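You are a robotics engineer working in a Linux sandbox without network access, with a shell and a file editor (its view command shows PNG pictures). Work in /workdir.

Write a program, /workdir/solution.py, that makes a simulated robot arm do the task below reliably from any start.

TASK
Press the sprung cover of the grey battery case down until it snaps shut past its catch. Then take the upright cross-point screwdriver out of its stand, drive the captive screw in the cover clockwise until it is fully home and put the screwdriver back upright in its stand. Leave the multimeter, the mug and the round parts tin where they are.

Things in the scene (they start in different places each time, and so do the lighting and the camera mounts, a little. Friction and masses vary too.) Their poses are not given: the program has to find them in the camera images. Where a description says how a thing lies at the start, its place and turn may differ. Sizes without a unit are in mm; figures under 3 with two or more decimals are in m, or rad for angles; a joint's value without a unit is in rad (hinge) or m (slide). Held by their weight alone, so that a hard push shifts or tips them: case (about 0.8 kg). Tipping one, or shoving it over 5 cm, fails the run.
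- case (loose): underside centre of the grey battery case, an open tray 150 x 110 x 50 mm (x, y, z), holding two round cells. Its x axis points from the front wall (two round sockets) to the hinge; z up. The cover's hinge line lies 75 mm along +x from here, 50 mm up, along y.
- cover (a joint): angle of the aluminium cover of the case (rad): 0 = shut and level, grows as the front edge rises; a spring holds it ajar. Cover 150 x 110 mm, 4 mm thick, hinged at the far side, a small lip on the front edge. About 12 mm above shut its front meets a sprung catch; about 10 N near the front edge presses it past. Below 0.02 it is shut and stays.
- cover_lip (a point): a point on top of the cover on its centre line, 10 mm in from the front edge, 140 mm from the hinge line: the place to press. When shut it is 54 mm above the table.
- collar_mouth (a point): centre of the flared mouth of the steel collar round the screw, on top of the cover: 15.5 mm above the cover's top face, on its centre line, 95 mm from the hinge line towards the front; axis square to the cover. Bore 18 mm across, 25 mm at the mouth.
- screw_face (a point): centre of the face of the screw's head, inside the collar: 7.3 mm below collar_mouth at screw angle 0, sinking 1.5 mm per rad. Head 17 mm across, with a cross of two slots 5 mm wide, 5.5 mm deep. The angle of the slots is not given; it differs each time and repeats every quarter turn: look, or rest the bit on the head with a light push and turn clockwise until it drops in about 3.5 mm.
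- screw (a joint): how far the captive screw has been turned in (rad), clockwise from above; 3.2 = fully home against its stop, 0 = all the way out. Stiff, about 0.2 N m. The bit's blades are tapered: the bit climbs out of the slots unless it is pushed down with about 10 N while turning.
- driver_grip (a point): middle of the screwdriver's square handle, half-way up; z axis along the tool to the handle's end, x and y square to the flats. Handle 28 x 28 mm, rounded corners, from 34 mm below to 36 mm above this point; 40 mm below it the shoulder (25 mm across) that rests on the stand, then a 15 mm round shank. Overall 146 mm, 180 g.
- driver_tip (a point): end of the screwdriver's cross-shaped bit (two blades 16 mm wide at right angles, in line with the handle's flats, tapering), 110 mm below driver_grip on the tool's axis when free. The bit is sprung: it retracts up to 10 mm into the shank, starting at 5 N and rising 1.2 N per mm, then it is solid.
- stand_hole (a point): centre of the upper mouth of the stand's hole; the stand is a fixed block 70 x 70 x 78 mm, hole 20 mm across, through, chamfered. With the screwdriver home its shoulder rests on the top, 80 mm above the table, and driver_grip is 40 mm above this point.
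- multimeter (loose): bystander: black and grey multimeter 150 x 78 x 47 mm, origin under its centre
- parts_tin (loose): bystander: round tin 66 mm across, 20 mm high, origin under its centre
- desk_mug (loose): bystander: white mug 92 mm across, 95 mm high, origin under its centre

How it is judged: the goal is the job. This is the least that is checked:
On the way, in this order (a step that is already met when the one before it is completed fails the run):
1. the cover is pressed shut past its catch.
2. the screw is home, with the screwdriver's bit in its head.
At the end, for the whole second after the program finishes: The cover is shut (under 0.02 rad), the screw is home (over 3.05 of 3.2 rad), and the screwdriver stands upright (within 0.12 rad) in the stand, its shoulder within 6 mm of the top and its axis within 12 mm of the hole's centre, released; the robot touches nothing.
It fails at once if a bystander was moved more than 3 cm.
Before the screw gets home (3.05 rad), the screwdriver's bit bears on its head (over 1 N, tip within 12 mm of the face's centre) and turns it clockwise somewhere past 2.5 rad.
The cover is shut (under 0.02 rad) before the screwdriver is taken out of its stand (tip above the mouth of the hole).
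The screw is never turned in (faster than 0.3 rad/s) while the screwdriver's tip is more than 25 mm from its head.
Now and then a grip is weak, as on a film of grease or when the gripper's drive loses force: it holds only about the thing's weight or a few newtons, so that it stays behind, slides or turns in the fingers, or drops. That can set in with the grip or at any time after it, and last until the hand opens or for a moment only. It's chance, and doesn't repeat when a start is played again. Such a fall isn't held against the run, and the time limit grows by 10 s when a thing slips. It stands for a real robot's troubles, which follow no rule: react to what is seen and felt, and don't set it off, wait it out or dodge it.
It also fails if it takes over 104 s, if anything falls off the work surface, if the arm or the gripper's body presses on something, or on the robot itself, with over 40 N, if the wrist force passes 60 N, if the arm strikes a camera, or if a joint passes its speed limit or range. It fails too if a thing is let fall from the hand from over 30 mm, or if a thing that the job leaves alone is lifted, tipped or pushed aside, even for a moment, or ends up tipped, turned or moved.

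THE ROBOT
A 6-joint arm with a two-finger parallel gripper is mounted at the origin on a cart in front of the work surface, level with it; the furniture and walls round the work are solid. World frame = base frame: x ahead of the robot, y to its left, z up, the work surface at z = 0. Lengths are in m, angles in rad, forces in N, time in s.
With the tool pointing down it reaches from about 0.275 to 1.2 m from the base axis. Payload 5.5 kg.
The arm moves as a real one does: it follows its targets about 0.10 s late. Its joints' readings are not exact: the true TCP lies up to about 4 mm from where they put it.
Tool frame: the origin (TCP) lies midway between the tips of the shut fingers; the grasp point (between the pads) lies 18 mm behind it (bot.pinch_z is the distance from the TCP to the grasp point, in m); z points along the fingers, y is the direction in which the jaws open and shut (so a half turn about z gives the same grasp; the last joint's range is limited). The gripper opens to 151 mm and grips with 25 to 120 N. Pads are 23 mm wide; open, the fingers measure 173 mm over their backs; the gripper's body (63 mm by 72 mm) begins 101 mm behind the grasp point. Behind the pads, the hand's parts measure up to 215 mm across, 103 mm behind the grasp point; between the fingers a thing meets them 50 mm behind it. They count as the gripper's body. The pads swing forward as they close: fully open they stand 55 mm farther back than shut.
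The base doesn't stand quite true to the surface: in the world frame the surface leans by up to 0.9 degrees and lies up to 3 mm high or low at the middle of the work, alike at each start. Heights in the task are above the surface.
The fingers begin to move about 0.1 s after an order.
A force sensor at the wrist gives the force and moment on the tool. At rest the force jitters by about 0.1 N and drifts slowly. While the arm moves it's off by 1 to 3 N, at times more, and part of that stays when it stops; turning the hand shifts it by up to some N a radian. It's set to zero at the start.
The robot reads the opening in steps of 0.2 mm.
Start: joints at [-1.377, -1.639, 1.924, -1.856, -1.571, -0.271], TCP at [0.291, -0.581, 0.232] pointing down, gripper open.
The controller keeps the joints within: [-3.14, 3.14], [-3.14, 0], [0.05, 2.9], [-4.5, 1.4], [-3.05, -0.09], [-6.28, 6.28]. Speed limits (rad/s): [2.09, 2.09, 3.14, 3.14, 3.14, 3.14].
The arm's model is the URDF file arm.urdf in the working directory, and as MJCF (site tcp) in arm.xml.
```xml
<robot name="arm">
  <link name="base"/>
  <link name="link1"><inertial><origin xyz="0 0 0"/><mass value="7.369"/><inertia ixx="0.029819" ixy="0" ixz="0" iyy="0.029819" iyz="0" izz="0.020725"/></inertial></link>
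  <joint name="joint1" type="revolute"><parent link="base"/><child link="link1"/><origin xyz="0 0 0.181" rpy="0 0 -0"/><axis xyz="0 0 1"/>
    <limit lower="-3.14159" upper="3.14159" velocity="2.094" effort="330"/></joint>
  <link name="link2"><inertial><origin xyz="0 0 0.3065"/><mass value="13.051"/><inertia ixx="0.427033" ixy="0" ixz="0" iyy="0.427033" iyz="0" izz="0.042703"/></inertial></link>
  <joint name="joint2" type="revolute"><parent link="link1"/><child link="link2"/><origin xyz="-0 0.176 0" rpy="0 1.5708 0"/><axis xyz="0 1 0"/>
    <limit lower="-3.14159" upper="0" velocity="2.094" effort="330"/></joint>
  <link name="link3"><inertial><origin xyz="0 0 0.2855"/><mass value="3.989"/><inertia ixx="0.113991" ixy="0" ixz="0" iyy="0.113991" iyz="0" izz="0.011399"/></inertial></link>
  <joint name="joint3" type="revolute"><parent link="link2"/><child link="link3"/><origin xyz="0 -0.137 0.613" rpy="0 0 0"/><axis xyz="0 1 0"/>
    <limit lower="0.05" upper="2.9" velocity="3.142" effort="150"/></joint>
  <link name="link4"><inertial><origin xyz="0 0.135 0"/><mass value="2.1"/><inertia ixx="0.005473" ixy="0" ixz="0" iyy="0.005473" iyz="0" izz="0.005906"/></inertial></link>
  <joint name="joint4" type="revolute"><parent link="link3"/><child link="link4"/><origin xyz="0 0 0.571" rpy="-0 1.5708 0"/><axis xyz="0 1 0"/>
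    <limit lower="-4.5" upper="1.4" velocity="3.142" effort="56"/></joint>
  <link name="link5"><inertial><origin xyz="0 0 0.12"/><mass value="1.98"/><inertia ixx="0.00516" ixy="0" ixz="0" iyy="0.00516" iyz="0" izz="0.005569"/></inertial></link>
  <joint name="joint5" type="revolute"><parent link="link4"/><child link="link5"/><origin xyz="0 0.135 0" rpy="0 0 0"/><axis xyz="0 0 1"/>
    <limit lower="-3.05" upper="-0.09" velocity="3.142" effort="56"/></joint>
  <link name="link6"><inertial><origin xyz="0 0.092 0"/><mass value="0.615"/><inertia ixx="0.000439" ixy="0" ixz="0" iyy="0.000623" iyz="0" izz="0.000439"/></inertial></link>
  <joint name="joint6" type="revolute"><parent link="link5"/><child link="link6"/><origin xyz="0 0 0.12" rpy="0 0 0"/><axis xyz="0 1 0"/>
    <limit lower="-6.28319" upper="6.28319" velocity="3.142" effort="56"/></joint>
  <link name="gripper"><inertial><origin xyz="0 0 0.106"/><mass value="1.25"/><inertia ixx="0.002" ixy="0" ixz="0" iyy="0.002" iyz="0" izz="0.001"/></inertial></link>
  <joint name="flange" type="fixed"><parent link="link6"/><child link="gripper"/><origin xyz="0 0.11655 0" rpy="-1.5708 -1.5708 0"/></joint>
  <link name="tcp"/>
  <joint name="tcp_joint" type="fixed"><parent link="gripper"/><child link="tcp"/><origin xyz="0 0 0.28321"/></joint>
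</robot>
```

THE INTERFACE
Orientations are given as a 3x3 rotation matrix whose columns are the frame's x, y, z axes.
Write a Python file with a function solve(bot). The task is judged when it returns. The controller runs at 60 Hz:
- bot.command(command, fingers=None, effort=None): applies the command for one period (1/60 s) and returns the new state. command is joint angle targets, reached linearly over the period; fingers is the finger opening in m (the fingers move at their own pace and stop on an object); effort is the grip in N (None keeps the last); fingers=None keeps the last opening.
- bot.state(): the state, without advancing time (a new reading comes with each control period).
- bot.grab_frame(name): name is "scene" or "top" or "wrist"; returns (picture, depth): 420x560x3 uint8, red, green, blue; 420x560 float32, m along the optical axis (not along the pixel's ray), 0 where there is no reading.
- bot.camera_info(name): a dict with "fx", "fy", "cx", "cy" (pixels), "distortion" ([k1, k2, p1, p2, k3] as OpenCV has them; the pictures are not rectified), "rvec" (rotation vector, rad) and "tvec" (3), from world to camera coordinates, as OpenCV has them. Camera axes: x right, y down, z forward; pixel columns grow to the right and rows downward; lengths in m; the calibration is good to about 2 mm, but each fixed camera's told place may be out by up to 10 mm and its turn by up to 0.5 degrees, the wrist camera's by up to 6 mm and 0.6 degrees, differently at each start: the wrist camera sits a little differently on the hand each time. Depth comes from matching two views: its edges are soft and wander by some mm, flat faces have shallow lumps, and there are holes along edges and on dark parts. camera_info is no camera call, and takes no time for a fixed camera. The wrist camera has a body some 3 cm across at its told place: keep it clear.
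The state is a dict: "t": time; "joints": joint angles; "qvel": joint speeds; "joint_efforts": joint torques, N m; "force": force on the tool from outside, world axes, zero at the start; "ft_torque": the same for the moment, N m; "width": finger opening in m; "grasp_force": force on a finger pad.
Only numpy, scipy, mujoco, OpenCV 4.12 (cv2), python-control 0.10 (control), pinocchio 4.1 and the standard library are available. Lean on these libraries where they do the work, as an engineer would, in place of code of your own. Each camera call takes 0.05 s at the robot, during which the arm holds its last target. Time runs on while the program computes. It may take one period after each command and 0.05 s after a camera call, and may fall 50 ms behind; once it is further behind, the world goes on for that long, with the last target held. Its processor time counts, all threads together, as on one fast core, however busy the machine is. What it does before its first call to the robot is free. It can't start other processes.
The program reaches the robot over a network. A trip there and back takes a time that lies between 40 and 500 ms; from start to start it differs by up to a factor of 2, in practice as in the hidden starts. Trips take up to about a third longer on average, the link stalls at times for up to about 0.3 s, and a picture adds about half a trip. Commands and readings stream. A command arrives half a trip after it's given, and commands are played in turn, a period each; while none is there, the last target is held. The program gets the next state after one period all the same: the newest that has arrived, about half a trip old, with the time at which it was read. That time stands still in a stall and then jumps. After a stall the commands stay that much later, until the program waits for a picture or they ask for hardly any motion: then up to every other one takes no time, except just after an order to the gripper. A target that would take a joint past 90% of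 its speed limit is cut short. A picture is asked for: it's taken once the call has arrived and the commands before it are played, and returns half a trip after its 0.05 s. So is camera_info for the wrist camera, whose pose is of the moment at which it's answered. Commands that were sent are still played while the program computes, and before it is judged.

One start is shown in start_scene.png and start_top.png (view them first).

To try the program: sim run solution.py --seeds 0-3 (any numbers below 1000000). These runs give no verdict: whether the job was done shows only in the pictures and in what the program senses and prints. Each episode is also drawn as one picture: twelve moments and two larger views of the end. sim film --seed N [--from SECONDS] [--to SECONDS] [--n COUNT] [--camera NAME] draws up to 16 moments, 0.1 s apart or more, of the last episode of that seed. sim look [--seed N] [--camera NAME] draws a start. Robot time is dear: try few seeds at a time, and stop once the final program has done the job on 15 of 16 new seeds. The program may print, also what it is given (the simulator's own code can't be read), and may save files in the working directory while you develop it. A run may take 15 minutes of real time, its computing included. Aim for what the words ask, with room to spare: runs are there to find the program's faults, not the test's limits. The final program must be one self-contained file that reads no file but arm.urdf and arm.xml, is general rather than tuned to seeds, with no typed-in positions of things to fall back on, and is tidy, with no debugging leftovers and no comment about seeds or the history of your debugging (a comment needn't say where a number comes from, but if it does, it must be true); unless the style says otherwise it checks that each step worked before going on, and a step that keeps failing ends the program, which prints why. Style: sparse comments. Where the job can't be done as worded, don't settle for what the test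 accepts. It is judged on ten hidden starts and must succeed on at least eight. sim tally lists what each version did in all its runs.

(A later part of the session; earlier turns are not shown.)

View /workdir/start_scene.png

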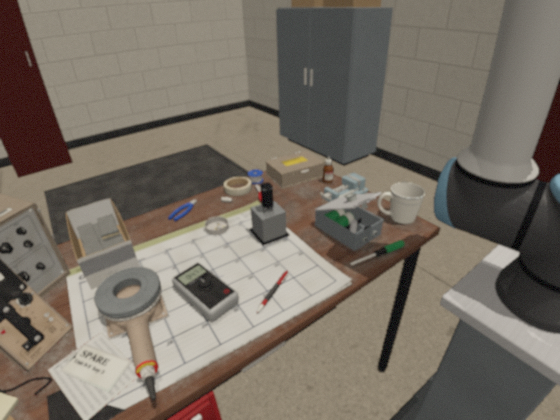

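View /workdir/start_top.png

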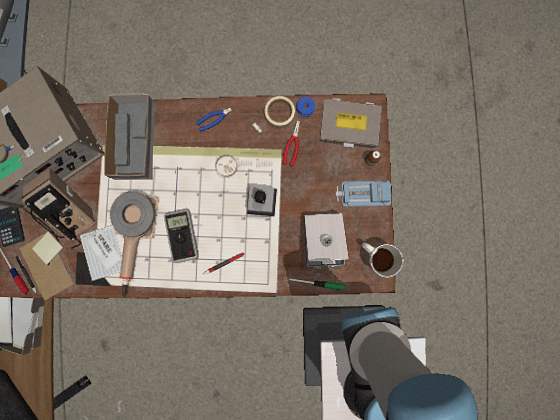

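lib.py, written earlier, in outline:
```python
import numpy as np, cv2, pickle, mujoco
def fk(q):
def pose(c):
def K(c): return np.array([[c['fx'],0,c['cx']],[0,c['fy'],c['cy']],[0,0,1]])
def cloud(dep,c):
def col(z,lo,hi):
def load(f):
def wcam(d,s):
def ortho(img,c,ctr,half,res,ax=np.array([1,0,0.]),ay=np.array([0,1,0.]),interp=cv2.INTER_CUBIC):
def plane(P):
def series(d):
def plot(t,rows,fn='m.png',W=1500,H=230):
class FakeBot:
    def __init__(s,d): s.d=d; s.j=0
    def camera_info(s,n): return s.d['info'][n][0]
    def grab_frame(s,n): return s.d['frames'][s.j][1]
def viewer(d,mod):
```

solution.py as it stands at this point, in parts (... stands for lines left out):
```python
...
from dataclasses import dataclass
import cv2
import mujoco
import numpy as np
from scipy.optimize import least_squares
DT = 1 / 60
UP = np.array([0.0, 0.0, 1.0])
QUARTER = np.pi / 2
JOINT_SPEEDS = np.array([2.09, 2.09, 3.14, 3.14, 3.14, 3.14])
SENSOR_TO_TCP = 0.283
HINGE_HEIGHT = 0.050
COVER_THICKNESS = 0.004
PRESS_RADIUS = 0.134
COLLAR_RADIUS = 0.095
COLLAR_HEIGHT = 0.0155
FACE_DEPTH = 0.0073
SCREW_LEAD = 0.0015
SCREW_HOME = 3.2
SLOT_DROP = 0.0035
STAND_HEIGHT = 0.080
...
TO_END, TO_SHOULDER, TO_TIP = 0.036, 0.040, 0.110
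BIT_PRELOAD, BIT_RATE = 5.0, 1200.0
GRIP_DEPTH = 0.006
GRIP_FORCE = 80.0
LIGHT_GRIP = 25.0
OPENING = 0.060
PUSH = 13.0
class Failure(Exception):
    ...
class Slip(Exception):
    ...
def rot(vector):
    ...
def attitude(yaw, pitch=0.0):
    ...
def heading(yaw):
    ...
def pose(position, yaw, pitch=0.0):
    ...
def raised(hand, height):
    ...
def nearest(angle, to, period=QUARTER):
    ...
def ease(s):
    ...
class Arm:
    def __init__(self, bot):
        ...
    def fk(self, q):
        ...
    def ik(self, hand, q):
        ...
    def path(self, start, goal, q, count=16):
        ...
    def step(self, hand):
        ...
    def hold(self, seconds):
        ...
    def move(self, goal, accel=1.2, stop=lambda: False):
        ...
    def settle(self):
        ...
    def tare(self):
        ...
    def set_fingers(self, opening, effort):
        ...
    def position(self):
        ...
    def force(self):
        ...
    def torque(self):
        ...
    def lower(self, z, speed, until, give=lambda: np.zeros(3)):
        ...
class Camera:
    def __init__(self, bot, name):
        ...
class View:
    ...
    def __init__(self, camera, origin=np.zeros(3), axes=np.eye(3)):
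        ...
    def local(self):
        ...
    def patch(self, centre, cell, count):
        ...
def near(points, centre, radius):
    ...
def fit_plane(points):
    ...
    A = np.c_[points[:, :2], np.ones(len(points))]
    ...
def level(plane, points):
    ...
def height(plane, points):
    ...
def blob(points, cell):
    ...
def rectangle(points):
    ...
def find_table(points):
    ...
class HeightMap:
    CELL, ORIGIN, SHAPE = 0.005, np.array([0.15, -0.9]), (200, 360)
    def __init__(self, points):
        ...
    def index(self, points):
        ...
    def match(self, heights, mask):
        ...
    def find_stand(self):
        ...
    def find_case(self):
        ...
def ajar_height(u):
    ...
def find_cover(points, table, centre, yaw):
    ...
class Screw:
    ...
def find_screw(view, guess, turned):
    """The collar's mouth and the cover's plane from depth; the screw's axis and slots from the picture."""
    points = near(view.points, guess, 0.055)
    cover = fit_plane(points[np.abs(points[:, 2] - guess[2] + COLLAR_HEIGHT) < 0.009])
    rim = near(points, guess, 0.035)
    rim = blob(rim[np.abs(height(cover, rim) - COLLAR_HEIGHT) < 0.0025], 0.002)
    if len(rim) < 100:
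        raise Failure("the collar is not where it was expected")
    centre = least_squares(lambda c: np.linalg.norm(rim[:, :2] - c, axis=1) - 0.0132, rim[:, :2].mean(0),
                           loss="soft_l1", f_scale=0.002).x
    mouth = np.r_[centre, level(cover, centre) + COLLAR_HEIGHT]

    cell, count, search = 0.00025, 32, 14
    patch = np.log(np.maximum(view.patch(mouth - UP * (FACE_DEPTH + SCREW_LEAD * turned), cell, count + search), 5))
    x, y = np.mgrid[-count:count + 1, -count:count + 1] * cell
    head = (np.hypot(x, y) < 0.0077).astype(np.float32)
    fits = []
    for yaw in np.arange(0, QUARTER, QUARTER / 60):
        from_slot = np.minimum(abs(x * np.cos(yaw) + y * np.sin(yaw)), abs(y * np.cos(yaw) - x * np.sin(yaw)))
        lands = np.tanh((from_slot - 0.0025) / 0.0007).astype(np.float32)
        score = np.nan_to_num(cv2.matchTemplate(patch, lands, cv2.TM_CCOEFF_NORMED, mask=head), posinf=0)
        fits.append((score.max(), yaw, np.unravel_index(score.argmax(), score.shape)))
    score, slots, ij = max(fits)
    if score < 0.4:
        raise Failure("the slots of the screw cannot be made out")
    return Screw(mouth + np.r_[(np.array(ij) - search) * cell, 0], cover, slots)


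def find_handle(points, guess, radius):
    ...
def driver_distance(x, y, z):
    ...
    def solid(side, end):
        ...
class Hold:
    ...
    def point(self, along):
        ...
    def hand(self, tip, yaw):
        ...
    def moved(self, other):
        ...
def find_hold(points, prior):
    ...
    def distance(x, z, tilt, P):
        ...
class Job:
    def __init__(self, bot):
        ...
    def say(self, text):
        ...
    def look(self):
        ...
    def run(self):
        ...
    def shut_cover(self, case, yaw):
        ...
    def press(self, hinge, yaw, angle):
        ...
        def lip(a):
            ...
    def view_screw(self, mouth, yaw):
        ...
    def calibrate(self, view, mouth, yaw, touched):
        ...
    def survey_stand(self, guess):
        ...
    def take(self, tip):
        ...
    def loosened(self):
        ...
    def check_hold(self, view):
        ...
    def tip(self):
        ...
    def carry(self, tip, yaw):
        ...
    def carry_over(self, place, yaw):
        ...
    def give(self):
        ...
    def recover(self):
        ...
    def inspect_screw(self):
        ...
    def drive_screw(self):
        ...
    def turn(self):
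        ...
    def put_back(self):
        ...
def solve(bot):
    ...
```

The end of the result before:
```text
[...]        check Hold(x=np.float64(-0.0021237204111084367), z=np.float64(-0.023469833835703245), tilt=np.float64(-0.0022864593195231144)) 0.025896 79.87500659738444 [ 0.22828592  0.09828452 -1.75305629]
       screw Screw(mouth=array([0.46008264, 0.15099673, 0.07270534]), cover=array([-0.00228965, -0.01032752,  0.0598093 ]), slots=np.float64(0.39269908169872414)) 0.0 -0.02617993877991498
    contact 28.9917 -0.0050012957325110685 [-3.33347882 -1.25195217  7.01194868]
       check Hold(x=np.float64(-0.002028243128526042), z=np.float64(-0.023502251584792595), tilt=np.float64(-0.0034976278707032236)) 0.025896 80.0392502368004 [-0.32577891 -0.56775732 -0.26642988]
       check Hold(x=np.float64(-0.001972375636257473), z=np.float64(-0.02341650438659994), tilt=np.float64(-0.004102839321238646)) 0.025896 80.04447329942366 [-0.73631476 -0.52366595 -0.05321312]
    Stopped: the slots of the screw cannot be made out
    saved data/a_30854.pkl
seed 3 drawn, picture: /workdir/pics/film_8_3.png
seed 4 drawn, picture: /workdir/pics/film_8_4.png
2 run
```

```bash
cd /workdir; cat > pl.py <<'E'
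from lib import *
import sys
f,t0,t1=sys.argv[1],float(sys.argv[2]),float(sys.argv[3])
d=load(f); o=series(d); t=o['t']; m=(t>t0)&(t<t1)
yaw=o['joints'][:,0]-o['joints'][:,5]; M_=o['ft_torque'][m]; M_=M_-M_[0]
plot(t[m],[('F',o['force'][m]),('z',np.c_[o['p'][m,2],o['pc'][m,2]]),('Mz',o['ft_torque'][m,2]),('Flat',np.c_[-M_[:,1],M_[:,0]]/.37),('xy',(o['p'][m,:2]-o['p'][m,:2][0])*1e3),('yaw',yaw[m]-yaw[m][0]),('w',o['width'][m]),('gf',o['grasp_force'][m])],fn=sys.argv[4] if len(sys.argv)>4 else 'm.png',H=190)
E
python3 pl.py data/a_30041.pkl 26.5 38.5 m.png; python3 pl.py data/a_30854.pkl 26.3 38.5 m2.png; python3 -c "
from lib import *
T=[]
for f in ('data/a_30041.pkl','data/a_30854.pkl'):
  d=load(f)
  for j in (2,-3,-2,-1):
    T.append(cv2.resize(d['frames'][j][1][0][100:240,190:330,::-1],None,fx=3,fy=3,interpolation=cv2.INTER_CUBIC))
cv2.imwrite('m3.png',np.vstack([np.hstack(T[:4]),np.hstack(T[4:])]))"
```

View /workdir/m.png

View /workdir/m2.png

View /workdir/m3.png

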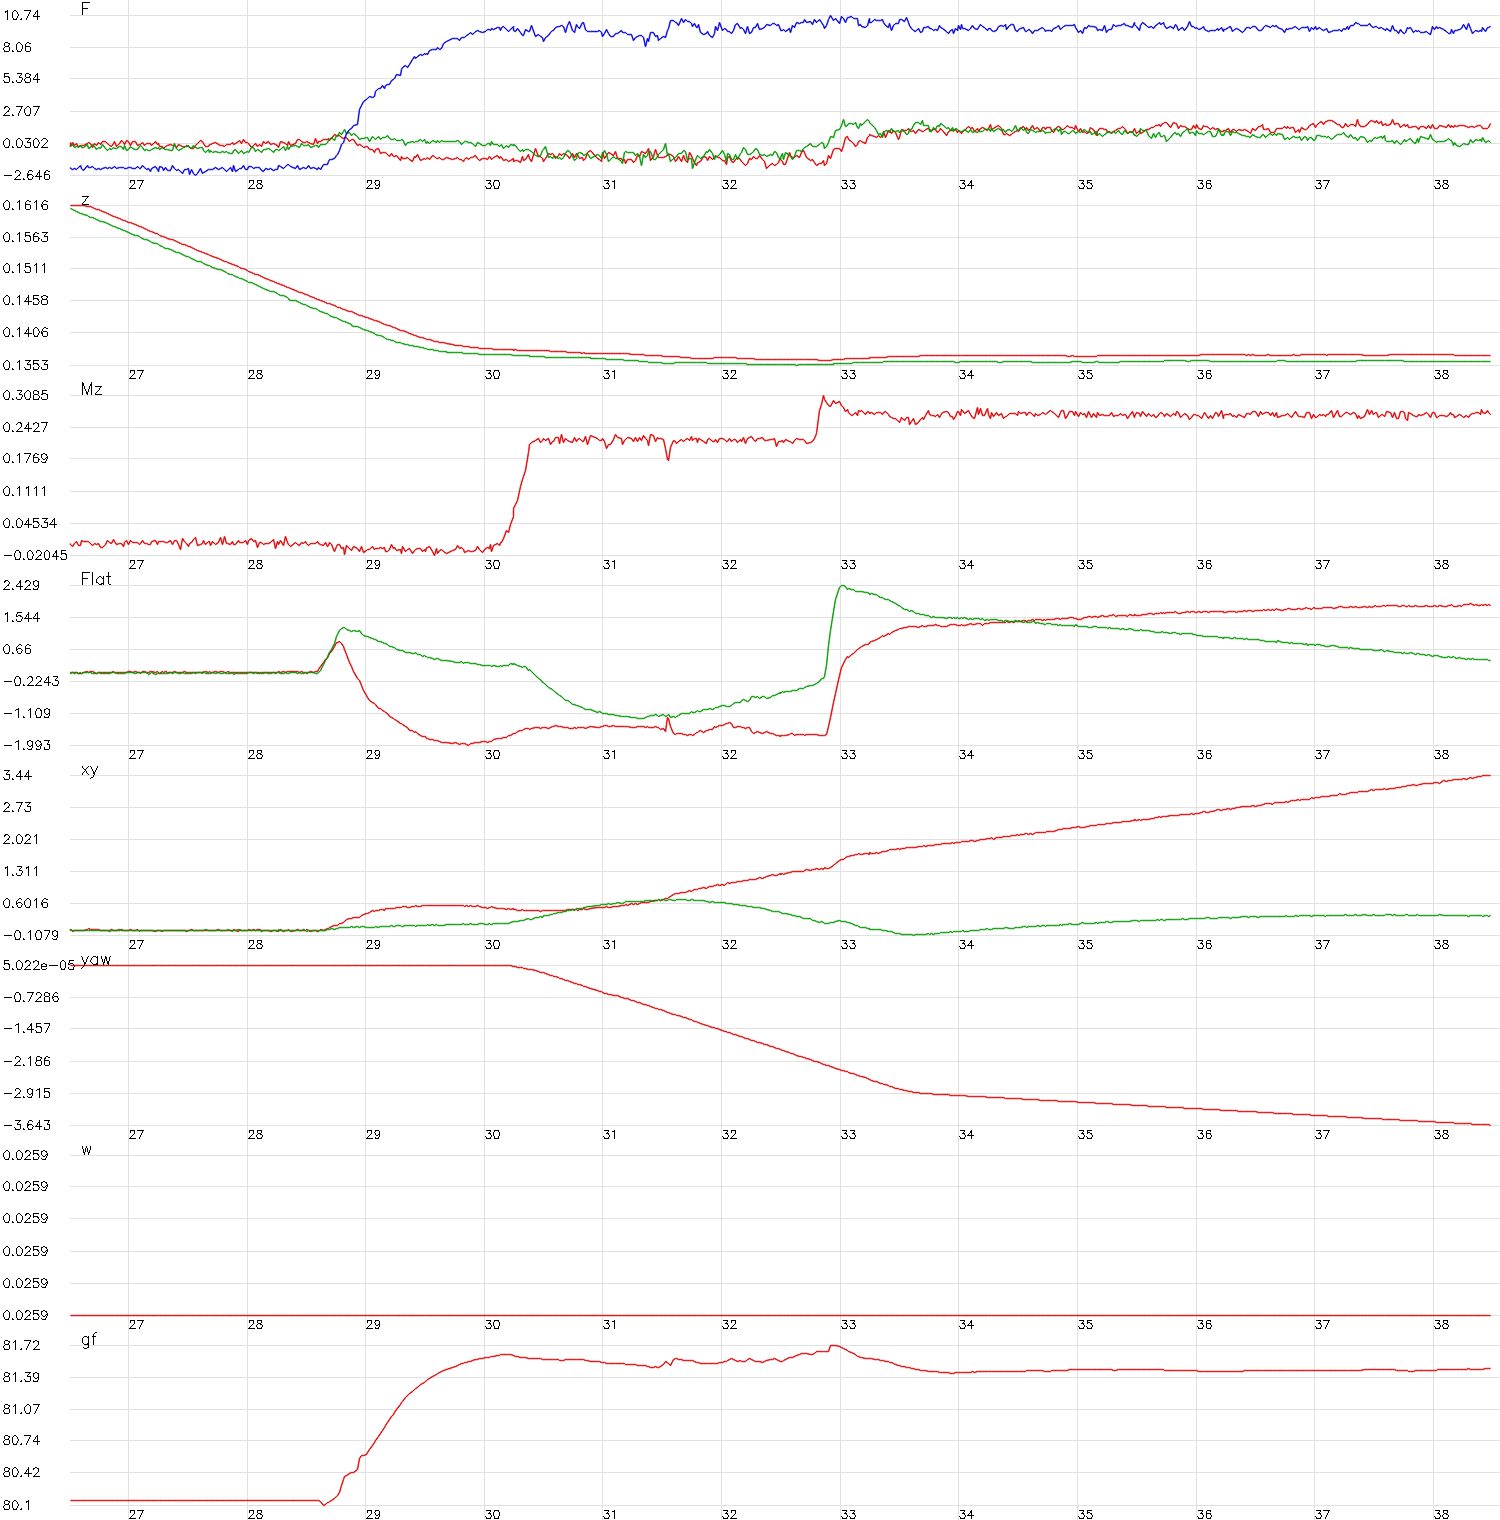

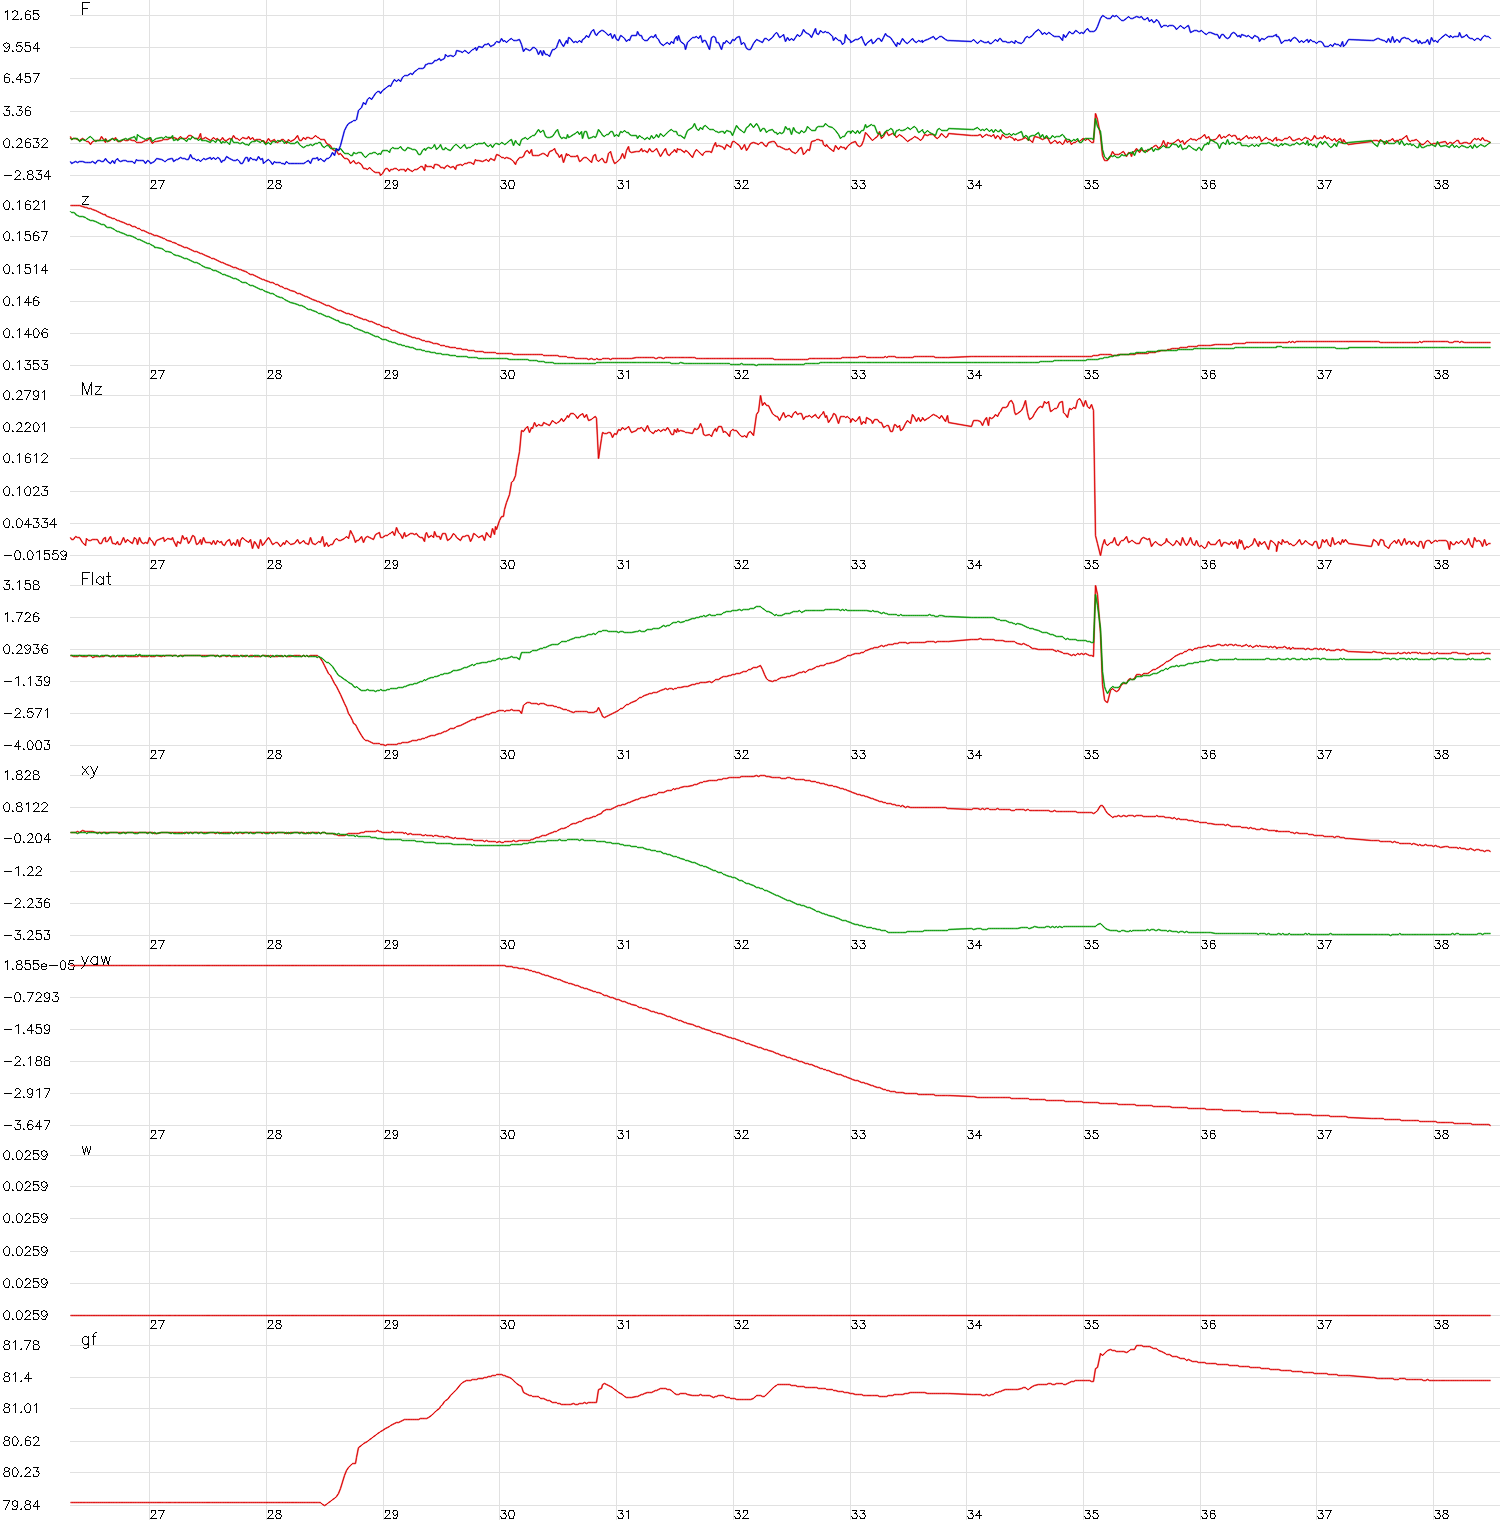

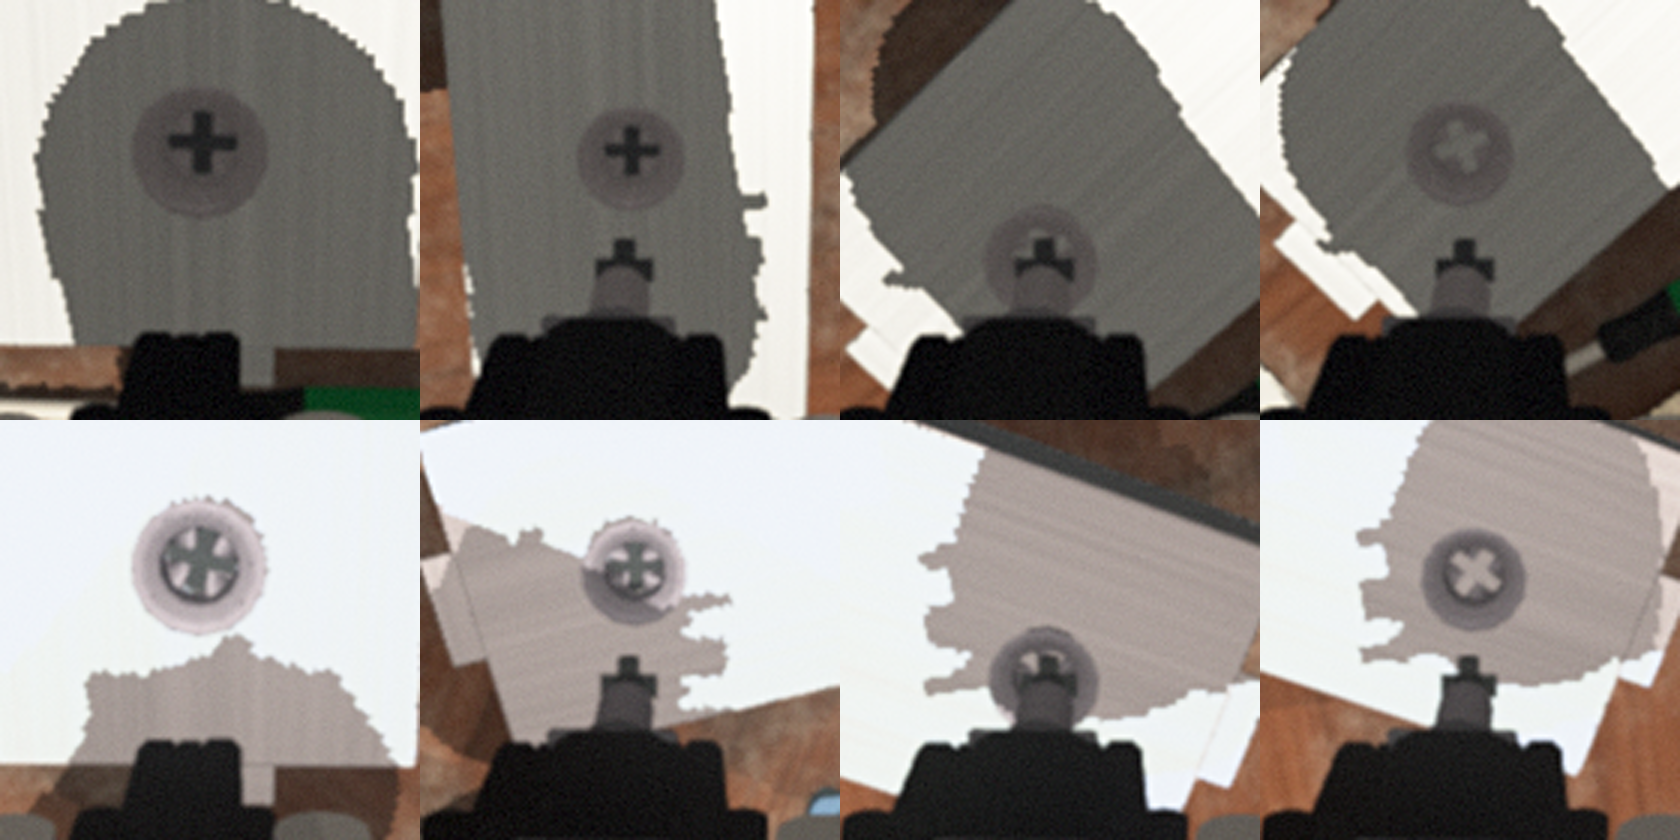

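```bash
cd /workdir; python3 - <<'E'
s=open('head.py').read()
s=s.replace('''        score = np.nan_to_num(cv2.matchTemplate(patch, lands, cv2.TM_CCOEFF_NORMED, mask=head), posinf=0)
''','''        # The slots look dark at first and light once their floor has sunk into the cover.
        score = np.abs(np.nan_to_num(cv2.matchTemplate(patch, lands, cv2.TM_CCOEFF_NORMED, mask=head), posinf=0, neginf=0))
''')
s=s.replace("    if score < 0.4:","    print('score',score,np.array(ij)-search)\n    if score < 0.4:")
open('head.py','w').write(s)
E
python3 -c "
from lib import load,viewer
import head,time
from head import *
np.set_printoptions(precision=4,suppress=True)
for f,g,js in (('data/p2_31534.pkl',[.473,.166,.0715],(2,3,5,12)),('data/a_30041.pkl',[.4244,.1593,.074],(2,3,-3,-1)),('data/a_30854.pkl',[.46,.151,.07],(2,3,-3,-1))):
  V=viewer(load(f),head);print(f)
  for j in js:
    v=V(j); s=find_screw(v,np.array(g),3.2 if j==-1 else 1)
    P=near(v.points,s.mouth,.0075); o=(P[:,:2]-s.mouth[:2])@[1,1j]*np.exp(-1j*s.slots); fs=np.minimum(abs(o.real),abs(o.imag)); h=height(s.cover,P)*1e3
    C=near(v.points,s.mouth,.12);C=blob(C[abs(height(s.cover,C))<.003],.003)
    print(j,s.mouth,'%.3f'%s.slots,'lands',np.median(h[fs>.0035]).round(2),(fs>.0035).sum(),'floor',np.median(h[(fs<.001)&(abs(o)<.005)]).round(2),'mean',h[abs(o)<.0065].mean().round(2),rectangle(C)[1:])
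"; python3 -c "
from lib import *
o=series(load('data/a_30041.pkl'));t=o['t']
for i in np.where((t>38)&(t<41))[0][::8]: print('%.2f'%t[i],o['p'][i,2].round(4),(o['joints'][i,0]-o['joints'][i,5]).round(3),o['force'][i],o['ft_torque'][i])
"
```

```text
data/p2_31534.pkl
score 0.75887656 [-2  0]
2 [0.4698 0.1641 0.0715] 0.157 lands 194.85 667 floor 192.14 mean 164.85 (array([0.153, 0.11 ]), np.float64(0.31142616300077186))
score 0.726419 [2 2]
3 [0.4758 0.1637 0.0715] 0.157 lands 87.54 190 floor 194.35 mean 159.56 (array([0.163 , 0.1103]), np.float64(0.3026254142834688))
score 0.78823954 [-1  0]
5 [0.4769 0.171  0.0711] 0.157 lands 7.3 32 floor 1.45 mean 3.73 (array([0.1628, 0.1103]), np.float64(0.31267788200262275))
score 0.777663 [-2 -2]
12 [0.4697 0.1658 0.0713] 0.157 lands 207.7 172 floor 208.0 mean 156.63 (array([0.1624, 0.1092]), np.float64(0.3185721232852406))
data/a_30041.pkl
score 0.9057855 [ 1 -2]
2 [0.4248 0.1594 0.0758] 1.388 lands 5.99 50 floor 1.38 mean 2.67 (array([0.1088, 0.1607]), np.float64(1.4085895763847864))
score 0.9085492 [-2  1]
3 [0.4225 0.1593 0.0755] 1.388 lands 6.29 43 floor 1.5 mean 2.87 (array([0.1088, 0.16  ]), np.float64(1.4077243153466197))
score 0.90284634 [-2  2]
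-3 [0.4231 0.1588 0.0759] 1.388 lands 270.0 461 floor 3.97 mean 231.74 (array([0.1083, 0.1548]), np.float64(1.4033623237971788))
score 0.92104787 [-1  0]
-1 [0.4284 0.1605 0.0761] 1.230 lands 3.1 30 floor 0.29 mean 0.99 (array([0.1086, 0.1628]), np.float64(0.053208672772319374))
data/a_30854.pkl
score 0.8555515 [ 2 -1]
2 [0.4603 0.1517 0.0689] 0.367 lands 5.47 44 floor 0.83 mean 1.91 (array([0.1616, 0.1093]), np.float64(0.6158931531780304))
score 0.9004144 [-4  0]
3 [0.458  0.1504 0.0686] 0.367 lands 5.51 46 floor 0.74 mean 2.33 (array([0.1567, 0.1086]), np.float64(0.6155820959627092))
score 0.7324761 [2 1]
-3 [0.4592 0.1517 0.0692] 0.393 lands 274.14 1141 floor 272.83 mean 256.12 (array([0.1615, 0.1089]), np.float64(0.6043480835364279))
score 0.9371701 [-2  0]
-1 [0.4599 0.1511 0.0691] 0.785 lands 274.37 212 floor 1.22 mean 253.85 (array([0.1093, 0.1627]), np.float64(1.0882806725946506))
38.01 0.137 -0.615 [1.2525 0.2354 9.5426] [ 0.2005 -0.7129  0.2717]
38.14 0.137 -0.635 [1.3391 0.2263 9.1867] [ 0.1804 -0.7118  0.2728]
38.27 0.1369 -0.655 [ 1.377  -0.1064  9.516 ] [ 0.1619 -0.7229  0.2658]
38.40 0.1369 -0.674 [1.4072 0.1455 9.353 ] [ 0.1539 -0.7221  0.2782]
38.54 0.1369 -0.691 [ 1.5518 -0.0992  9.652 ] [ 0.1462 -0.7182  0.2595]
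38.67 0.1369 -0.694 [ 1.6074 -0.2154  9.6069] [ 0.146  -0.7114  0.2707]
38.80 0.1369 -0.694 [ 1.5796 -0.0346  9.7803] [ 0.1323 -0.7185  0.2724]
38.94 0.1369 -0.694 [1.3561 0.0131 9.5221] [ 0.1347 -0.7136  0.2618]
39.07 0.1372 -0.694 [1.6561 0.1095 9.3622] [ 0.2021 -0.836   0.2744]
39.20 0.1398 -0.694 [2.3567 0.2284 6.7591] [ 0.2894 -1.0475  0.1961]
39.34 0.1449 -0.694 [ 0.5409  0.1449 -1.855 ] [-0.0304 -0.0528  0.0047]
39.48 0.1494 -0.694 [ 0.0675 -0.09   -2.0633] [-0.0342 -0.0902  0.0078]
39.61 0.1515 -0.694 [-0.2553 -0.0675 -1.3485] [ 0.0275 -0.0114 -0.0004]
39.97 0.1517 -0.694 [-0.1821 -0.3387 -1.5773] [ 0.0181 -0.0198 -0.0014]
40.12 0.1518 -0.694 [-0.4026 -0.4459 -1.9604] [ 0.0133 -0.0206 -0.0038]
40.25 0.1547 -0.694 [-0.3403  0.0627 -2.9467] [ 0.0208 -0.0112  0.0081]
40.39 0.1662 -0.694 [ 0.1607  0.0303 -2.1037] [ 0.029  -0.0056  0.0054]
40.50 0.1758 -0.694 [ 0.0283 -0.1529 -1.1989] [ 0.032  -0.0177  0.001 ]
40.65 0.1807 -0.694 [-0.1684 -0.0907 -1.5407] [-0.0012 -0.0475 -0.0058]
40.79 0.1807 -0.694 [ 0.5601 -0.3656 -1.561 ] [-0.084  -0.1608 -0.0008]
40.92 0.1807 -0.694 [ 0.0119  0.3008 -1.8607] [ 0.0518  0.0151 -0.0027]
```

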